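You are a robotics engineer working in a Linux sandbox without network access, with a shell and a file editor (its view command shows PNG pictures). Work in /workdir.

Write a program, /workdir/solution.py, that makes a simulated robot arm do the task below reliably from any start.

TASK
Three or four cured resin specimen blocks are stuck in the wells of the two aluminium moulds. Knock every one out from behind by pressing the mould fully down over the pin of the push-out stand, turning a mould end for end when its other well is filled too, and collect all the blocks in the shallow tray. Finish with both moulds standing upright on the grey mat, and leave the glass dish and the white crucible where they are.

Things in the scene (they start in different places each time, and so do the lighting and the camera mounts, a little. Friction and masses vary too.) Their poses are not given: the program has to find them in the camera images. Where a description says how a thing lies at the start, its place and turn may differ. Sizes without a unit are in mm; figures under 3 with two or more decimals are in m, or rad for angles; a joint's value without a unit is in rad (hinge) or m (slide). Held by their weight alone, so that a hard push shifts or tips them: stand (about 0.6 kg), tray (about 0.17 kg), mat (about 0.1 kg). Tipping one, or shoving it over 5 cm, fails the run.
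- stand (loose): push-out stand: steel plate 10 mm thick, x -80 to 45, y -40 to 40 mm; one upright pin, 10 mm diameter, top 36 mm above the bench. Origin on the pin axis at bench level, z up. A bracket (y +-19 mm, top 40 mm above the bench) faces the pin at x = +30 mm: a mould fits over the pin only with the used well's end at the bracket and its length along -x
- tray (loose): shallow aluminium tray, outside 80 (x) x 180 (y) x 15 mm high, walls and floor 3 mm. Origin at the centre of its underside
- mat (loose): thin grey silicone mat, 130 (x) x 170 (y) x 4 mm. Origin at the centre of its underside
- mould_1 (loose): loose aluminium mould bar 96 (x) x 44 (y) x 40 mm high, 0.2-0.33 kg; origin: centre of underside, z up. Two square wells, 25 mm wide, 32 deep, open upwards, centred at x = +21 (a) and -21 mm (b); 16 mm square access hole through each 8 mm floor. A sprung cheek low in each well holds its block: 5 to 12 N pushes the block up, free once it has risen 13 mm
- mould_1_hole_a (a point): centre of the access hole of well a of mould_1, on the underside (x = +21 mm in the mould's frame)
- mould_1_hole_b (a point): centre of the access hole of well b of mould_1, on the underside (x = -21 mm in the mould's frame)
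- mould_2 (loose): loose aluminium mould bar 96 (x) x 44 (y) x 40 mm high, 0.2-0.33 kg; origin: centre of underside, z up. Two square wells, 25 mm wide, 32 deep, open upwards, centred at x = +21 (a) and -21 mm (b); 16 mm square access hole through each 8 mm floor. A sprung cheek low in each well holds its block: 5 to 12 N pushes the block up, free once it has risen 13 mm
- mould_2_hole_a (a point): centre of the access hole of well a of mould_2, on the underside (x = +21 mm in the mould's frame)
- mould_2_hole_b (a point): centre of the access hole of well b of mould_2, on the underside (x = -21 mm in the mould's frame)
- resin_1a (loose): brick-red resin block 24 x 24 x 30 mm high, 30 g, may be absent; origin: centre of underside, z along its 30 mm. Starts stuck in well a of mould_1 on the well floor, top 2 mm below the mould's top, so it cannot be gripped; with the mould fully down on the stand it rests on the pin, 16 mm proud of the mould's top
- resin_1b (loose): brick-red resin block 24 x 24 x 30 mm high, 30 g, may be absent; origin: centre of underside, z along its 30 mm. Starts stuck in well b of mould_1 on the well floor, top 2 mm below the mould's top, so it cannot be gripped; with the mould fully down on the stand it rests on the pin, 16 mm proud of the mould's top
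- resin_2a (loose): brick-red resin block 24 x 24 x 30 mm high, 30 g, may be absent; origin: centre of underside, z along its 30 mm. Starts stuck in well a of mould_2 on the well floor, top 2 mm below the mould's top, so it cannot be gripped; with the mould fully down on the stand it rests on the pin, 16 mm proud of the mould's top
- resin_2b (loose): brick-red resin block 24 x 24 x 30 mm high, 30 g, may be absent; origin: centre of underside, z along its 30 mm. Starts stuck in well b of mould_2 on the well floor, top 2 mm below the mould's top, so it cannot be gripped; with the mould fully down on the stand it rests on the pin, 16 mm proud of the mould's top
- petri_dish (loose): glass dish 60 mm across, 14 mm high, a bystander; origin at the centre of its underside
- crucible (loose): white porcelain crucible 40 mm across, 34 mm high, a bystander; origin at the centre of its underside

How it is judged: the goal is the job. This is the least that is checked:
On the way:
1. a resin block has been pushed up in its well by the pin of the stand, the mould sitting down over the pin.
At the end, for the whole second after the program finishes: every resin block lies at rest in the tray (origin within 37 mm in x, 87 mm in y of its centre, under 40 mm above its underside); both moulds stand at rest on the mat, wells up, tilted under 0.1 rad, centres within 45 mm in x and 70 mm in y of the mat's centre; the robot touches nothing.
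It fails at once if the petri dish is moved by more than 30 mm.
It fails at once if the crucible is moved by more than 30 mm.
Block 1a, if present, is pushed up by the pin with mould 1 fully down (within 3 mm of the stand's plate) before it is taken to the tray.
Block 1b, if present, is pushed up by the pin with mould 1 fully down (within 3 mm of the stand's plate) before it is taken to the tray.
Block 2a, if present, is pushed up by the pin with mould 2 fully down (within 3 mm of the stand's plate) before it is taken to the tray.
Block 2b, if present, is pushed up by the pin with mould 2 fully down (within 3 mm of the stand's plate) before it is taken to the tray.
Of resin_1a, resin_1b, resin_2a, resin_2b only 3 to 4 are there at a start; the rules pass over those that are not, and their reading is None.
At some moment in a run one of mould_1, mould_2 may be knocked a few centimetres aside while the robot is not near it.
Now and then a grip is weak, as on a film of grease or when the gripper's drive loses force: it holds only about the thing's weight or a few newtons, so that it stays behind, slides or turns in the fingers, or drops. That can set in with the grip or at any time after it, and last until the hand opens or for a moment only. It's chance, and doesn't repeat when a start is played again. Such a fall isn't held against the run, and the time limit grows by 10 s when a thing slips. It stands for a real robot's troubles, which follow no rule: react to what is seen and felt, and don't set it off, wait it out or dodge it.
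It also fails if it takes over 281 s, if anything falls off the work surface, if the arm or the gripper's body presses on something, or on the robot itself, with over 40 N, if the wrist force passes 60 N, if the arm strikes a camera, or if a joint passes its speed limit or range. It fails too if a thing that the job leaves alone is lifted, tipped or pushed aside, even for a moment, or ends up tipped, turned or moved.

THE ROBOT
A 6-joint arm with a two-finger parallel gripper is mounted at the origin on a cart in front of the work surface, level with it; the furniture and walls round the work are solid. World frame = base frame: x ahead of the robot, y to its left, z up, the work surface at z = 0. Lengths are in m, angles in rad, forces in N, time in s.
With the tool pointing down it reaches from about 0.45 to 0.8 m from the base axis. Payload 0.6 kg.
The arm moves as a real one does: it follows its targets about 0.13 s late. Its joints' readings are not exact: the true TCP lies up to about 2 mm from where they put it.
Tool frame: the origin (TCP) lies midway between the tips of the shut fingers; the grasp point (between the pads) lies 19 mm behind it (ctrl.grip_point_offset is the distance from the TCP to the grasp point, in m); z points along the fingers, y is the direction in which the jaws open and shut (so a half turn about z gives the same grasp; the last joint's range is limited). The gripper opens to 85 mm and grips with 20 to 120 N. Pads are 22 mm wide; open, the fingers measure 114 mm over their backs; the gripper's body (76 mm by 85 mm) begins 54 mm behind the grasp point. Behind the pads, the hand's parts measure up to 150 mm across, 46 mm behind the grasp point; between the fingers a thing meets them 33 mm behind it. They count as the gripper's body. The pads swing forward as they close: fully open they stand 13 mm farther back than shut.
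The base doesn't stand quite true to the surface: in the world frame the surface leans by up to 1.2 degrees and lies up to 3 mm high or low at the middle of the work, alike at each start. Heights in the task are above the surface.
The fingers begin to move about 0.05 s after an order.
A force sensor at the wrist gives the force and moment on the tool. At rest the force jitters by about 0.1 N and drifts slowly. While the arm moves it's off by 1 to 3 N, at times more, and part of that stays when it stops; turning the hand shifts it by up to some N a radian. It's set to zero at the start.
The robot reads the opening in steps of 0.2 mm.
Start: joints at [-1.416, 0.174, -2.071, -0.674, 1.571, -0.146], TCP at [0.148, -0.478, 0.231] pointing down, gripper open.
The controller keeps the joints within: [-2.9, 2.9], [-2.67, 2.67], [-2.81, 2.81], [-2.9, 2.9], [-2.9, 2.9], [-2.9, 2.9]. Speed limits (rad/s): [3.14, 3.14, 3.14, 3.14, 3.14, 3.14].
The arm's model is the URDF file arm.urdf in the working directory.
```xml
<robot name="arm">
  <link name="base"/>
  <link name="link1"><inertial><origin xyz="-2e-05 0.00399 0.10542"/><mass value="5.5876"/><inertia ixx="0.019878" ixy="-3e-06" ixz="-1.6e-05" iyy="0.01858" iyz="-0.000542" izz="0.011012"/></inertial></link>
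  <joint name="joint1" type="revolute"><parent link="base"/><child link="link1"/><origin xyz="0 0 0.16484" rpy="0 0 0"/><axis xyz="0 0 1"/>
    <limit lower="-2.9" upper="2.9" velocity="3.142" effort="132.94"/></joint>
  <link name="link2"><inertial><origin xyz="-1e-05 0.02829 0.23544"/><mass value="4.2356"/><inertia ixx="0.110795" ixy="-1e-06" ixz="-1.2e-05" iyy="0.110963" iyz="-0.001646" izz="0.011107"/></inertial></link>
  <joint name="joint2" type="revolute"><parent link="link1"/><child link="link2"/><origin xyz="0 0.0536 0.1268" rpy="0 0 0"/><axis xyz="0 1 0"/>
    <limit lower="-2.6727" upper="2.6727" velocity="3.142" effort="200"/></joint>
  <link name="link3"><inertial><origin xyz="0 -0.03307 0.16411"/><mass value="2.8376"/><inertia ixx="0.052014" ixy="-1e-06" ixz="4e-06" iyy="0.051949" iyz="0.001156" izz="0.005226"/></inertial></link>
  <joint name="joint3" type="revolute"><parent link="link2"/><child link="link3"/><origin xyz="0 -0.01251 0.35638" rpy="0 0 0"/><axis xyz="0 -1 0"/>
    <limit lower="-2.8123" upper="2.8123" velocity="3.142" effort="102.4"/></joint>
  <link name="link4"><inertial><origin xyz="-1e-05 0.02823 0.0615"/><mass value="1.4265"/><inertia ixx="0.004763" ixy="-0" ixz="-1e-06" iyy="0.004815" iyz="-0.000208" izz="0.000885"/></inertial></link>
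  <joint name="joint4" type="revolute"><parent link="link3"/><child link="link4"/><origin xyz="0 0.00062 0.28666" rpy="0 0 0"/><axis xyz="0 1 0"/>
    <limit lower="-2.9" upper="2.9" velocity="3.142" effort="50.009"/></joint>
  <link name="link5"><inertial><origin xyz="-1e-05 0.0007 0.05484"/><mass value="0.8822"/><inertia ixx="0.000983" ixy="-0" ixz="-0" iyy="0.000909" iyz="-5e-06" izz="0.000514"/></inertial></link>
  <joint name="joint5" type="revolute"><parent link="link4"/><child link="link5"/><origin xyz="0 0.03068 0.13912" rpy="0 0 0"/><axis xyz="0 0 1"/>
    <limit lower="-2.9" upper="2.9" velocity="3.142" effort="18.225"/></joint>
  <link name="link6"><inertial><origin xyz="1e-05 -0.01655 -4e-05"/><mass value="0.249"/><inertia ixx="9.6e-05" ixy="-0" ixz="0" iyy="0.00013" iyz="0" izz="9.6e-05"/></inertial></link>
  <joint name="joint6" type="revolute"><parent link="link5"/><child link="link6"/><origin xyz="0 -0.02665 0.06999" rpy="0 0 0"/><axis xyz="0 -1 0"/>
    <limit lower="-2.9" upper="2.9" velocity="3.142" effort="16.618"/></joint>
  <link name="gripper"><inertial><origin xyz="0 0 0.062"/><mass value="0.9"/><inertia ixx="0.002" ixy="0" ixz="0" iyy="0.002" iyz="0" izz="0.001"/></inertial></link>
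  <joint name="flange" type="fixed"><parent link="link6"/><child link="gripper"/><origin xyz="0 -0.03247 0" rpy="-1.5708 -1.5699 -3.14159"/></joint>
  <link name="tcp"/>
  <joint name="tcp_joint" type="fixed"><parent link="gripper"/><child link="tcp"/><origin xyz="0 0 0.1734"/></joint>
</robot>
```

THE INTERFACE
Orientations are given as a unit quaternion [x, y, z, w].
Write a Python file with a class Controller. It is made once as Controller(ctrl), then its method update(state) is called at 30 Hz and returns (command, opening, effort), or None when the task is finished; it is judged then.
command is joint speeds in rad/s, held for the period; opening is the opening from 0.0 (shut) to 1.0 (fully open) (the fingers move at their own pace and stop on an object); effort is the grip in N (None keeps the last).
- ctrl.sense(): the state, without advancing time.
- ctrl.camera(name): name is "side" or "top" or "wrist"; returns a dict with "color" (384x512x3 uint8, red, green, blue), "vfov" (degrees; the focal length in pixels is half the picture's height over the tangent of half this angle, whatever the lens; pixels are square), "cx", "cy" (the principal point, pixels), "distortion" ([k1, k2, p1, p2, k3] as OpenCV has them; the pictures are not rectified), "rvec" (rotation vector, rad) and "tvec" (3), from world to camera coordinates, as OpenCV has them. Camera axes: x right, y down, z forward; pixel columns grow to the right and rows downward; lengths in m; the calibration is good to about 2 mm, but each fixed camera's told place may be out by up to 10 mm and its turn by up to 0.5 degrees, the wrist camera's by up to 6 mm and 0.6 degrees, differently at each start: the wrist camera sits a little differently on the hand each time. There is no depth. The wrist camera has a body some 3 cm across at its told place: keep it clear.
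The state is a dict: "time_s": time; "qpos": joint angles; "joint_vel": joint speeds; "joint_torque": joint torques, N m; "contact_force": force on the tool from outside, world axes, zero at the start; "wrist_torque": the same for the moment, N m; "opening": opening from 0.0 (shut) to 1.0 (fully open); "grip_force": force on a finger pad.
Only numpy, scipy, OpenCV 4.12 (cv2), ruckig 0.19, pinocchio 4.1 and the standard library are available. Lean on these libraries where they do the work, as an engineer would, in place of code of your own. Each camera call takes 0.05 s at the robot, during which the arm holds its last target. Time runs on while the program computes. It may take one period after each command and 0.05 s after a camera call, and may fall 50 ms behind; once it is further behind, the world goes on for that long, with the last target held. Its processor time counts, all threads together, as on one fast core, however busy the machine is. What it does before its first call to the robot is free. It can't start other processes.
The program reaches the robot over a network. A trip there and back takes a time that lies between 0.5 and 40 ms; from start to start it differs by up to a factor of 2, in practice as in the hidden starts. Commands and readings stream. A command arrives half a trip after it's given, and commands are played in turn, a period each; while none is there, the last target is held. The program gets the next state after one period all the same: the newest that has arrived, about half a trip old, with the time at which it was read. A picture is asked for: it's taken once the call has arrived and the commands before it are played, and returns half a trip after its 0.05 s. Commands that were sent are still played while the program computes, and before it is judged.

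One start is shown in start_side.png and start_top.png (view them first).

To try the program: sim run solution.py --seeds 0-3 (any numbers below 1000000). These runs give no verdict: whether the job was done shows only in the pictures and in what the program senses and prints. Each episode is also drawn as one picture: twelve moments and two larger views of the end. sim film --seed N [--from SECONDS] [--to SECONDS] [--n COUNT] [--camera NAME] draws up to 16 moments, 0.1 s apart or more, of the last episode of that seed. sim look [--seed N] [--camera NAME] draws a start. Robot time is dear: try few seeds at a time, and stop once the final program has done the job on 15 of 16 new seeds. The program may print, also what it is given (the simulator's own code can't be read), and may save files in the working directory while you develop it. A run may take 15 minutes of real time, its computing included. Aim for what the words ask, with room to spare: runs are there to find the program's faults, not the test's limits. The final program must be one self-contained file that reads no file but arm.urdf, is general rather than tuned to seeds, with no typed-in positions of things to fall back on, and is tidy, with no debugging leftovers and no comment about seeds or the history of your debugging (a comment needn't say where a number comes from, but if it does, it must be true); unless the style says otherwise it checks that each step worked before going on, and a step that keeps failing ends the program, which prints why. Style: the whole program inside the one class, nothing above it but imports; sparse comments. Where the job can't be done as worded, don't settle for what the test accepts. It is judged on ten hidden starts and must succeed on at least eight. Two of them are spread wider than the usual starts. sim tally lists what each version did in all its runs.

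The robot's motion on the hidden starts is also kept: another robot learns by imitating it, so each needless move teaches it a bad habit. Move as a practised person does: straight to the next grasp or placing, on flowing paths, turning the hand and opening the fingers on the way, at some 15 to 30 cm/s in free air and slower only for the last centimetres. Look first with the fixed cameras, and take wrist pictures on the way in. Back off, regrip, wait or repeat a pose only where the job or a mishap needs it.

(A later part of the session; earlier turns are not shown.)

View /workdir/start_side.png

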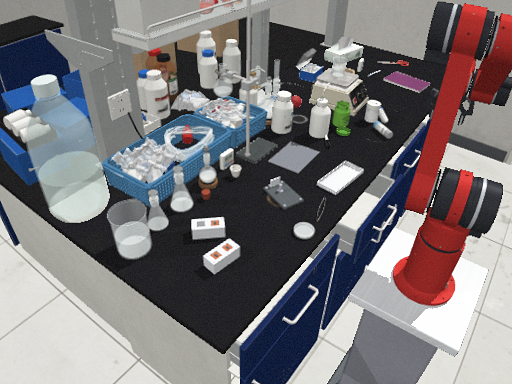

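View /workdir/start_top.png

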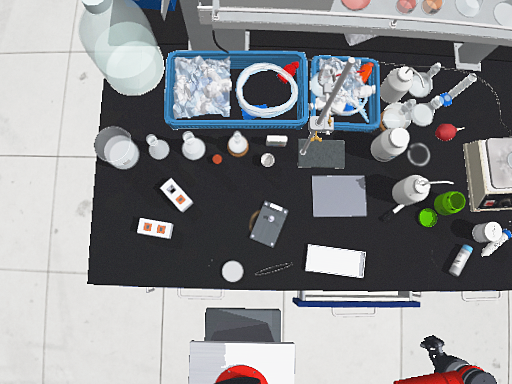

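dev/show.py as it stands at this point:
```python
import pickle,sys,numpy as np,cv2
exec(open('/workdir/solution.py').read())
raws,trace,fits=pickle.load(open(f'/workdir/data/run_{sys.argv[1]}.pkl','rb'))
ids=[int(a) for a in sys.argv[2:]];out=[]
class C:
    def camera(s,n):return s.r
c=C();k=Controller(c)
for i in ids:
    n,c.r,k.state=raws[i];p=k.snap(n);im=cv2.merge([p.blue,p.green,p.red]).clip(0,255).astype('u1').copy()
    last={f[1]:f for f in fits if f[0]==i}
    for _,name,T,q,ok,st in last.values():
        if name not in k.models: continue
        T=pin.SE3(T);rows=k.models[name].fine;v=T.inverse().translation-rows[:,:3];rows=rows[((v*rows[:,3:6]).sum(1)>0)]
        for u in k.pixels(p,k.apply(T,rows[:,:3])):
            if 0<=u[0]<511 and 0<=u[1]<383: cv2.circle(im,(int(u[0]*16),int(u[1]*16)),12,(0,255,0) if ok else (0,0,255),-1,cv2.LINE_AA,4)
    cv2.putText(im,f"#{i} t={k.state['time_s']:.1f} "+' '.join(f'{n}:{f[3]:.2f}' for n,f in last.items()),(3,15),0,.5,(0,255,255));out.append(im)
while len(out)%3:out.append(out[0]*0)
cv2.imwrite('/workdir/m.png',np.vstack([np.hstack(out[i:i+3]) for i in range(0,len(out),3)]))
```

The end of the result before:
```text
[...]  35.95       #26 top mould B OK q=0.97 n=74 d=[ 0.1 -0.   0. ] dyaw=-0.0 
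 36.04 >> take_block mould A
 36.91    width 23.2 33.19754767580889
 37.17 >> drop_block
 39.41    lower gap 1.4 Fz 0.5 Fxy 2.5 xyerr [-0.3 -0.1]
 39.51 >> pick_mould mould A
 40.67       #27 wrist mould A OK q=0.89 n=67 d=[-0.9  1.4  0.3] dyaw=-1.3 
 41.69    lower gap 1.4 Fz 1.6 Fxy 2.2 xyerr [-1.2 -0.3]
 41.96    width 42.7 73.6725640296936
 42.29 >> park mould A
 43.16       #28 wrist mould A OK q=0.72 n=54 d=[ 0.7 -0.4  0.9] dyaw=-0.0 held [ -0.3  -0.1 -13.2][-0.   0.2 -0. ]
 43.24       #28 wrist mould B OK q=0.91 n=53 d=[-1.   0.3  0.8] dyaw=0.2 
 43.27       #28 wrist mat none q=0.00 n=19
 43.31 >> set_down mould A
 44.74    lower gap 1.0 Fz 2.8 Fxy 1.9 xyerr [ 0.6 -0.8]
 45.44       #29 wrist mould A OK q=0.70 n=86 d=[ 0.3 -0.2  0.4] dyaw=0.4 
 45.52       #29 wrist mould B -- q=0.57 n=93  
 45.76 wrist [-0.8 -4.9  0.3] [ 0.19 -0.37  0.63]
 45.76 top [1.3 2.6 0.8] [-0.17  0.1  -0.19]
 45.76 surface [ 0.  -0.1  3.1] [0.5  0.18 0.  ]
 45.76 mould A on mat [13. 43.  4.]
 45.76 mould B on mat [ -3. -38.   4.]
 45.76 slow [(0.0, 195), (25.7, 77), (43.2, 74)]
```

View /workdir/pics/film_7_2.png

```bash
cd /workdir; python dev/show.py 1903 6 10 13 17 18 21 24 28 29;cat > dev/tr.py <<'E'
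import pickle,numpy as np,sys
exec(open('dev/a1.py').read().split('l,P=')[0])
np.set_printoptions(precision=1,suppress=True,linewidth=200)
r,t,f=pickle.load(open(f'data/run_{sys.argv[1]}.pkl','rb'))
for s in t:
    if float(sys.argv[2])<s['time_s']<float(sys.argv[3]):print(round(s['time_s'],2),fk(s['qpos'])[:3,3]*1e3,(fk(s['q'])[:3,3]*1e3).round(1),s['contact_force'],round(s['opening']*85,1),round(s['grip_force'],1))
E
python dev/tr.py 1903 8.2 9.6; python dev/tr.py 1903 24.9 26
```

View /workdir/m.png

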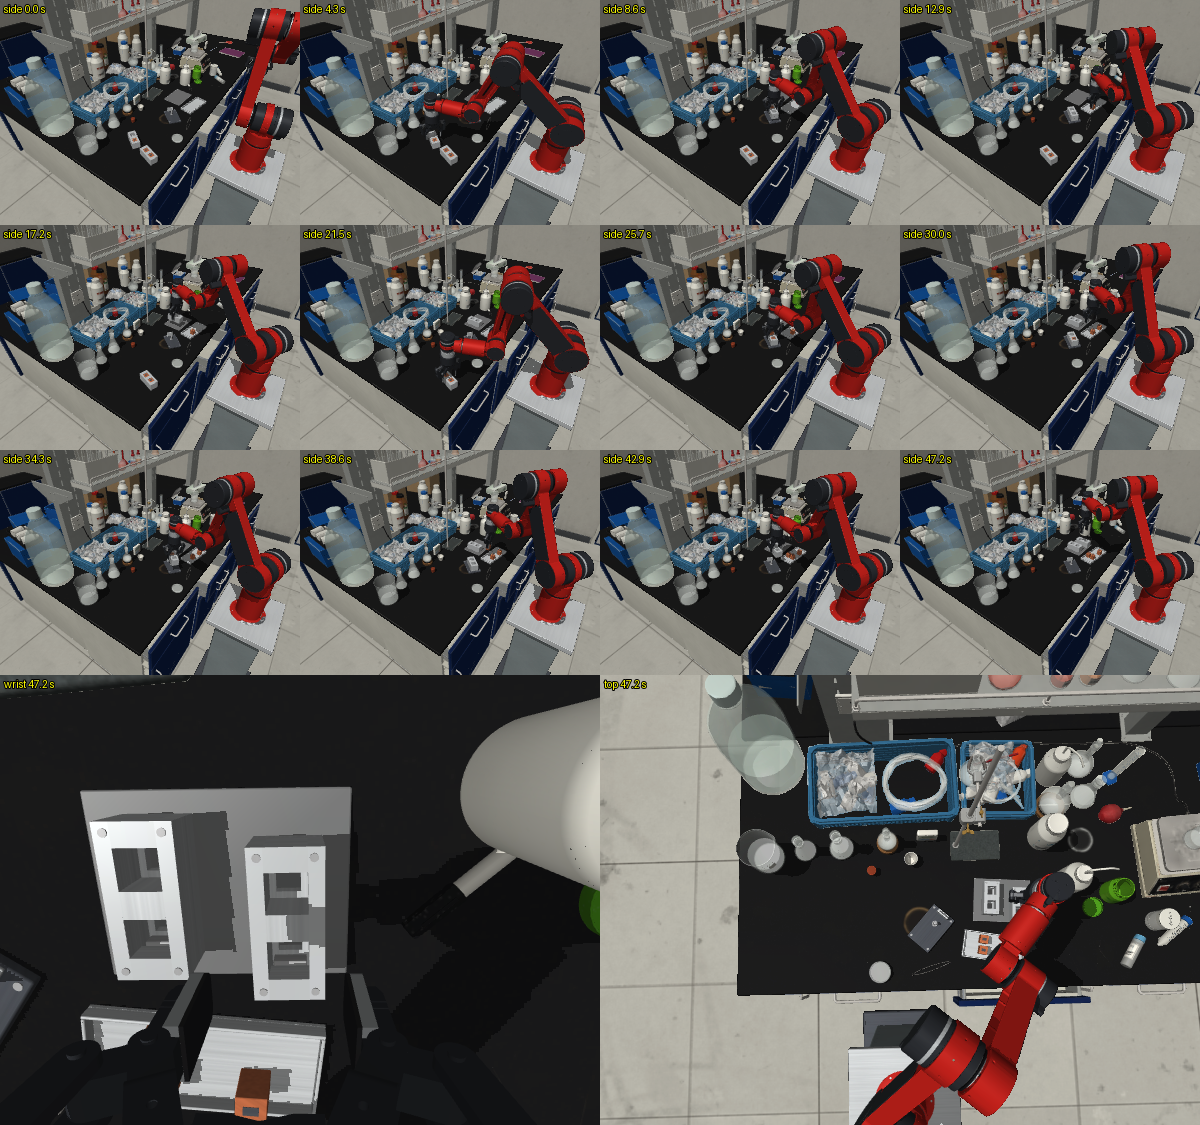

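```text
8.22 [490.4 -94.3  54.9] [490.5 -94.3  48.8] [-2.2 -0.2 -2.6] 42.5 74.9
8.26 [490.3 -94.3  53.5] [490.5 -94.3  47.5] [-1.9  0.4 -3.1] 42.5 74.9
8.29 [490.4 -94.3  52.2] [490.5 -94.3  46.2] [-2.3  0.4 -2.9] 42.5 74.9
8.32 [490.4 -94.4  50.8] [490.5 -94.3  44.8] [-1.7  0.2 -2.8] 42.5 74.9
8.36 [490.4 -94.4  49.5] [490.5 -94.3  43.5] [-2.2  0.2 -2.7] 42.5 74.9
8.39 [490.5 -94.4  48.2] [490.5 -94.3  42.2] [-1.1  0.2 -3. ] 42.5 74.9
8.43 [490.5 -94.4  46.9] [490.5 -94.3  40.8] [-0.9 -0.4 -2.7] 42.5 74.9
8.46 [490.5 -94.4  45.6] [490.5 -94.3  39.5] [-0.4 -0.2 -2.9] 42.5 74.9
8.49 [490.6 -94.5  44.3] [490.5 -94.3  38.2] [-2.5 -0.   0.8] 42.5 75.4
8.53 [491.2 -94.6  43.7] [490.5 -94.3  36.8] [-2.7  0.2  2.1] 42.5 75.4
8.56 [491.9 -94.8  43. ] [490.5 -94.3  35.5] [-3.   0.8  3. ] 42.5 75.5
8.59 [492.  -94.8  41.8] [490.5 -94.3  34.2] [-1.6  0.6  1.1] 42.5 75.6
8.62 [491.9 -94.9  40.3] [490.5 -94.3  32.8] [-1.6 -0.   1.4] 42.5 75.6
8.66 [491.9 -94.9  38.9] [490.5 -94.3  31.5] [-1.   0.3  1.6] 42.5 75.6
8.69 [491.8 -95.   37.5] [490.5 -94.3  30.2] [-1.  -0.4  1.5] 42.5 75.6
8.72 [491.7 -95.   36. ] [490.5 -94.3  28.8] [ 0.1 -0.5  0.5] 42.5 75.6
8.76 [491.7 -95.   34.6] [490.5 -94.3  27.7] [-0.2 -0.4  0.9] 42.5 75.6
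8.79 [491.6 -95.   33.2] [490.5 -94.3  27. ] [-0.3 -1.   1.8] 42.5 75.6
8.82 [491.3 -94.9  31.6] [490.5 -94.3  26.6] [-0.9 -0.9 -1.1] 42.5 75.1
8.86 [490.2 -94.5  29.3] [490.5 -94.3  26.1] [-2.1 -0.5 -2.1] 42.5 75.1
8.89 [489.1 -94.   27.2] [490.5 -94.3  25.6] [-2.4  1.  -1.4] 42.5 75.6
8.93 [490.  -94.3  27.4] [490.5 -94.3  25.1] [-2.5  0.7 -1.4] 42.5 75.1
8.96 [490.9 -94.7  27.3] [490.5 -94.3  24.6] [-1.9  0.3  3.8] 42.5 75.7
8.99 [491.1 -94.9  27.3] [490.5 -94.3  24.1] [-3.7  0.8  7.1] 42.5 76.1
9.03 [491.6 -95.   27.3] [490.5 -94.3  23.6] [-4.2  0.2 10.3] 42.5 76.5
9.06 [492.  -95.1  27.2] [490.5 -94.3  23.1] [-5.3  1.4 13.3] 42.5 76.9
9.09 [492.3 -95.2  27.2] [490.5 -94.3  22.6] [-7.   1.8 16.9] 42.5 77.3
9.12 [492.7 -95.3  27.2] [490.5 -94.3  22.1] [-6.5  1.4 18.3] 42.5 77.5
9.16 [493.1 -95.5  27.2] [490.5 -94.3  27.2] [-6.8  1.3 19.8] 42.5 77.7
9.19 [493.5 -95.7  27.2] [490.5 -94.3  27.2] [-7.1  1.9 22.2] 42.5 78.0
9.28 [493.5 -95.6  27.7] [490.5 -94.3  27.2] [ 0.5 -0.6  5.6] 42.5 75.8
9.32 [492.7 -95.4  27.6] [490.5 -94.3  27.2] [-0.8 -0.7  3.4] 42.5 75.6
9.35 [492.1 -95.2  27.5] [490.5 -94.3  27.2] [-1.1  0.2  3.4] 42.5 75.6
9.43 [490.9 -94.8  26.8] [490.5 -94.3  27.3] [-1.5  0.5  0.3] 50.8 0.0
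9.47 [490.7 -94.6  26.7] [490.8 -94.5  27.7] [-1.7  0.1 -0.1] 54.1 0.0
9.5 [490.6 -94.6  26.7] [491.5 -95.1  28.9] [-1.7 -0.1 -0. ] 54.5 0.0
9.53 [490.6 -94.6  26.9] [492.8 -96.2  31.1] [-1.7 -0.3  0.2] 54.5 0.0
9.57 [490.5 -94.6  26.9] [494.8 -97.8  34.2] [-1.4 -0.2  0.1] 54.5 0.0
24.91 [491.5 -93.6  44. ] [491.6 -93.5  37.9] [ 0.2  0.8 -2.8] 42.7 74.3
24.94 [491.5 -93.6  42.8] [491.6 -93.5  36.6] [-1.2  1.9  1.1] 42.7 74.8
24.98 [492.1 -93.8  42.1] [491.6 -93.5  35.3] [-1.3  1.3  2.3] 42.7 74.8
25.01 [492.7 -94.   41.4] [491.6 -93.5  33.9] [-0.5  1.7  2.6] 42.7 74.8
25.04 [492.9 -94.1  40.1] [491.6 -93.5  32.6] [-0.8  1.3  1.8] 42.7 74.8
25.07 [492.8 -94.1  38.7] [491.6 -93.5  31.3] [0.3 0.  1.4] 42.7 74.8
25.11 [492.8 -94.1  37.3] [491.6 -93.5  29.9] [0.4 0.1 1.2] 42.7 74.8
25.14 [492.7 -94.2  35.9] [491.6 -93.5  28.6] [1.2 0.7 1.3] 42.7 74.8
25.18 [492.7 -94.2  34.4] [491.6 -93.5  27.3] [ 1.5 -0.   1.1] 42.7 74.8
25.21 [492.6 -94.2  33. ] [491.6 -93.5  26.2] [ 1.3 -0.1  1. ] 42.7 74.8
25.24 [492.5 -94.2  31.5] [491.6 -93.5  25.6] [ 1.7 -0.6  1. ] 42.7 74.8
25.27 [491.9 -93.8  29.6] [491.6 -93.5  25.1] [ 0.9 -0.2 -2.8] 42.7 74.4
25.31 [490.6 -93.4  27.3] [491.6 -93.5  24.6] [-0.1  0.8 -4.6] 42.7 74.5
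25.34 [489.9 -93.1  25.6] [491.6 -93.5  24.1] [-4.5  2.8  5.6] 42.7 76.1
25.38 [491.1 -93.4  25.8] [491.6 -93.5  23.6] [-0.4  0.9 -2.1] 42.7 74.4
25.41 [491.7 -93.8  25.6] [491.6 -93.5  23.1] [-2.9  2.4  8.8] 42.7 76.2
25.44 [492.1 -94.   25.6] [491.6 -93.5  22.6] [-1.3  0.4  3.1] 42.7 75.1
25.48 [492.6 -94.2  25.6] [491.6 -93.5  22.1] [-2.5  0.7  8.3] 42.7 75.5
25.51 [493.1 -94.3  25.6] [491.6 -93.5  21.6] [-2.2  0.9 10.3] 42.7 75.7
25.54 [493.5 -94.5  25.6] [491.6 -93.5  21.1] [-2.6  0.8 12.1] 42.7 76.0
25.57 [494.  -94.6  25.6] [491.6 -93.5  20.6] [-2.6  0.7 14.3] 42.7 76.3
25.61 [494.4 -94.8  25.6] [491.6 -93.5  20.1] [-2.9  1.2 16.1] 42.7 76.6
25.64 [494.9 -95.   25.6] [491.6 -93.5  19.6] [-3.1  1.4 18.4] 42.7 76.8
25.68 [495.2 -95.1  25.6] [491.6 -93.5  25.6] [-4.8  1.7 21.7] 42.7 77.3
25.71 [495.5 -95.2  25.6] [491.6 -93.5  25.6] [-6.7  2.1 25.6] 42.7 77.8
25.79 [495.2 -95.1  25.8] [491.6 -93.5  25.6] [ 2.5 -0.7  5.6] 42.7 75.3
25.82 [493.9 -94.7  25.7] [491.6 -93.5  25.6] [-0.3 -0.3  4.9] 42.7 75.2
25.86 [493.3 -94.3  25.7] [491.6 -93.5  25.6] [ 0.6 -0.1  1.2] 42.7 74.9
25.94 [491.9 -93.9  25.1] [491.6 -93.5  25.7] [-0.2 -0.1 -0.3] 51.0 0.0
25.98 [491.8 -93.8  25.1] [491.9 -93.7  26.1] [ 0.4 -0.  -0.1] 54.3 0.0
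```

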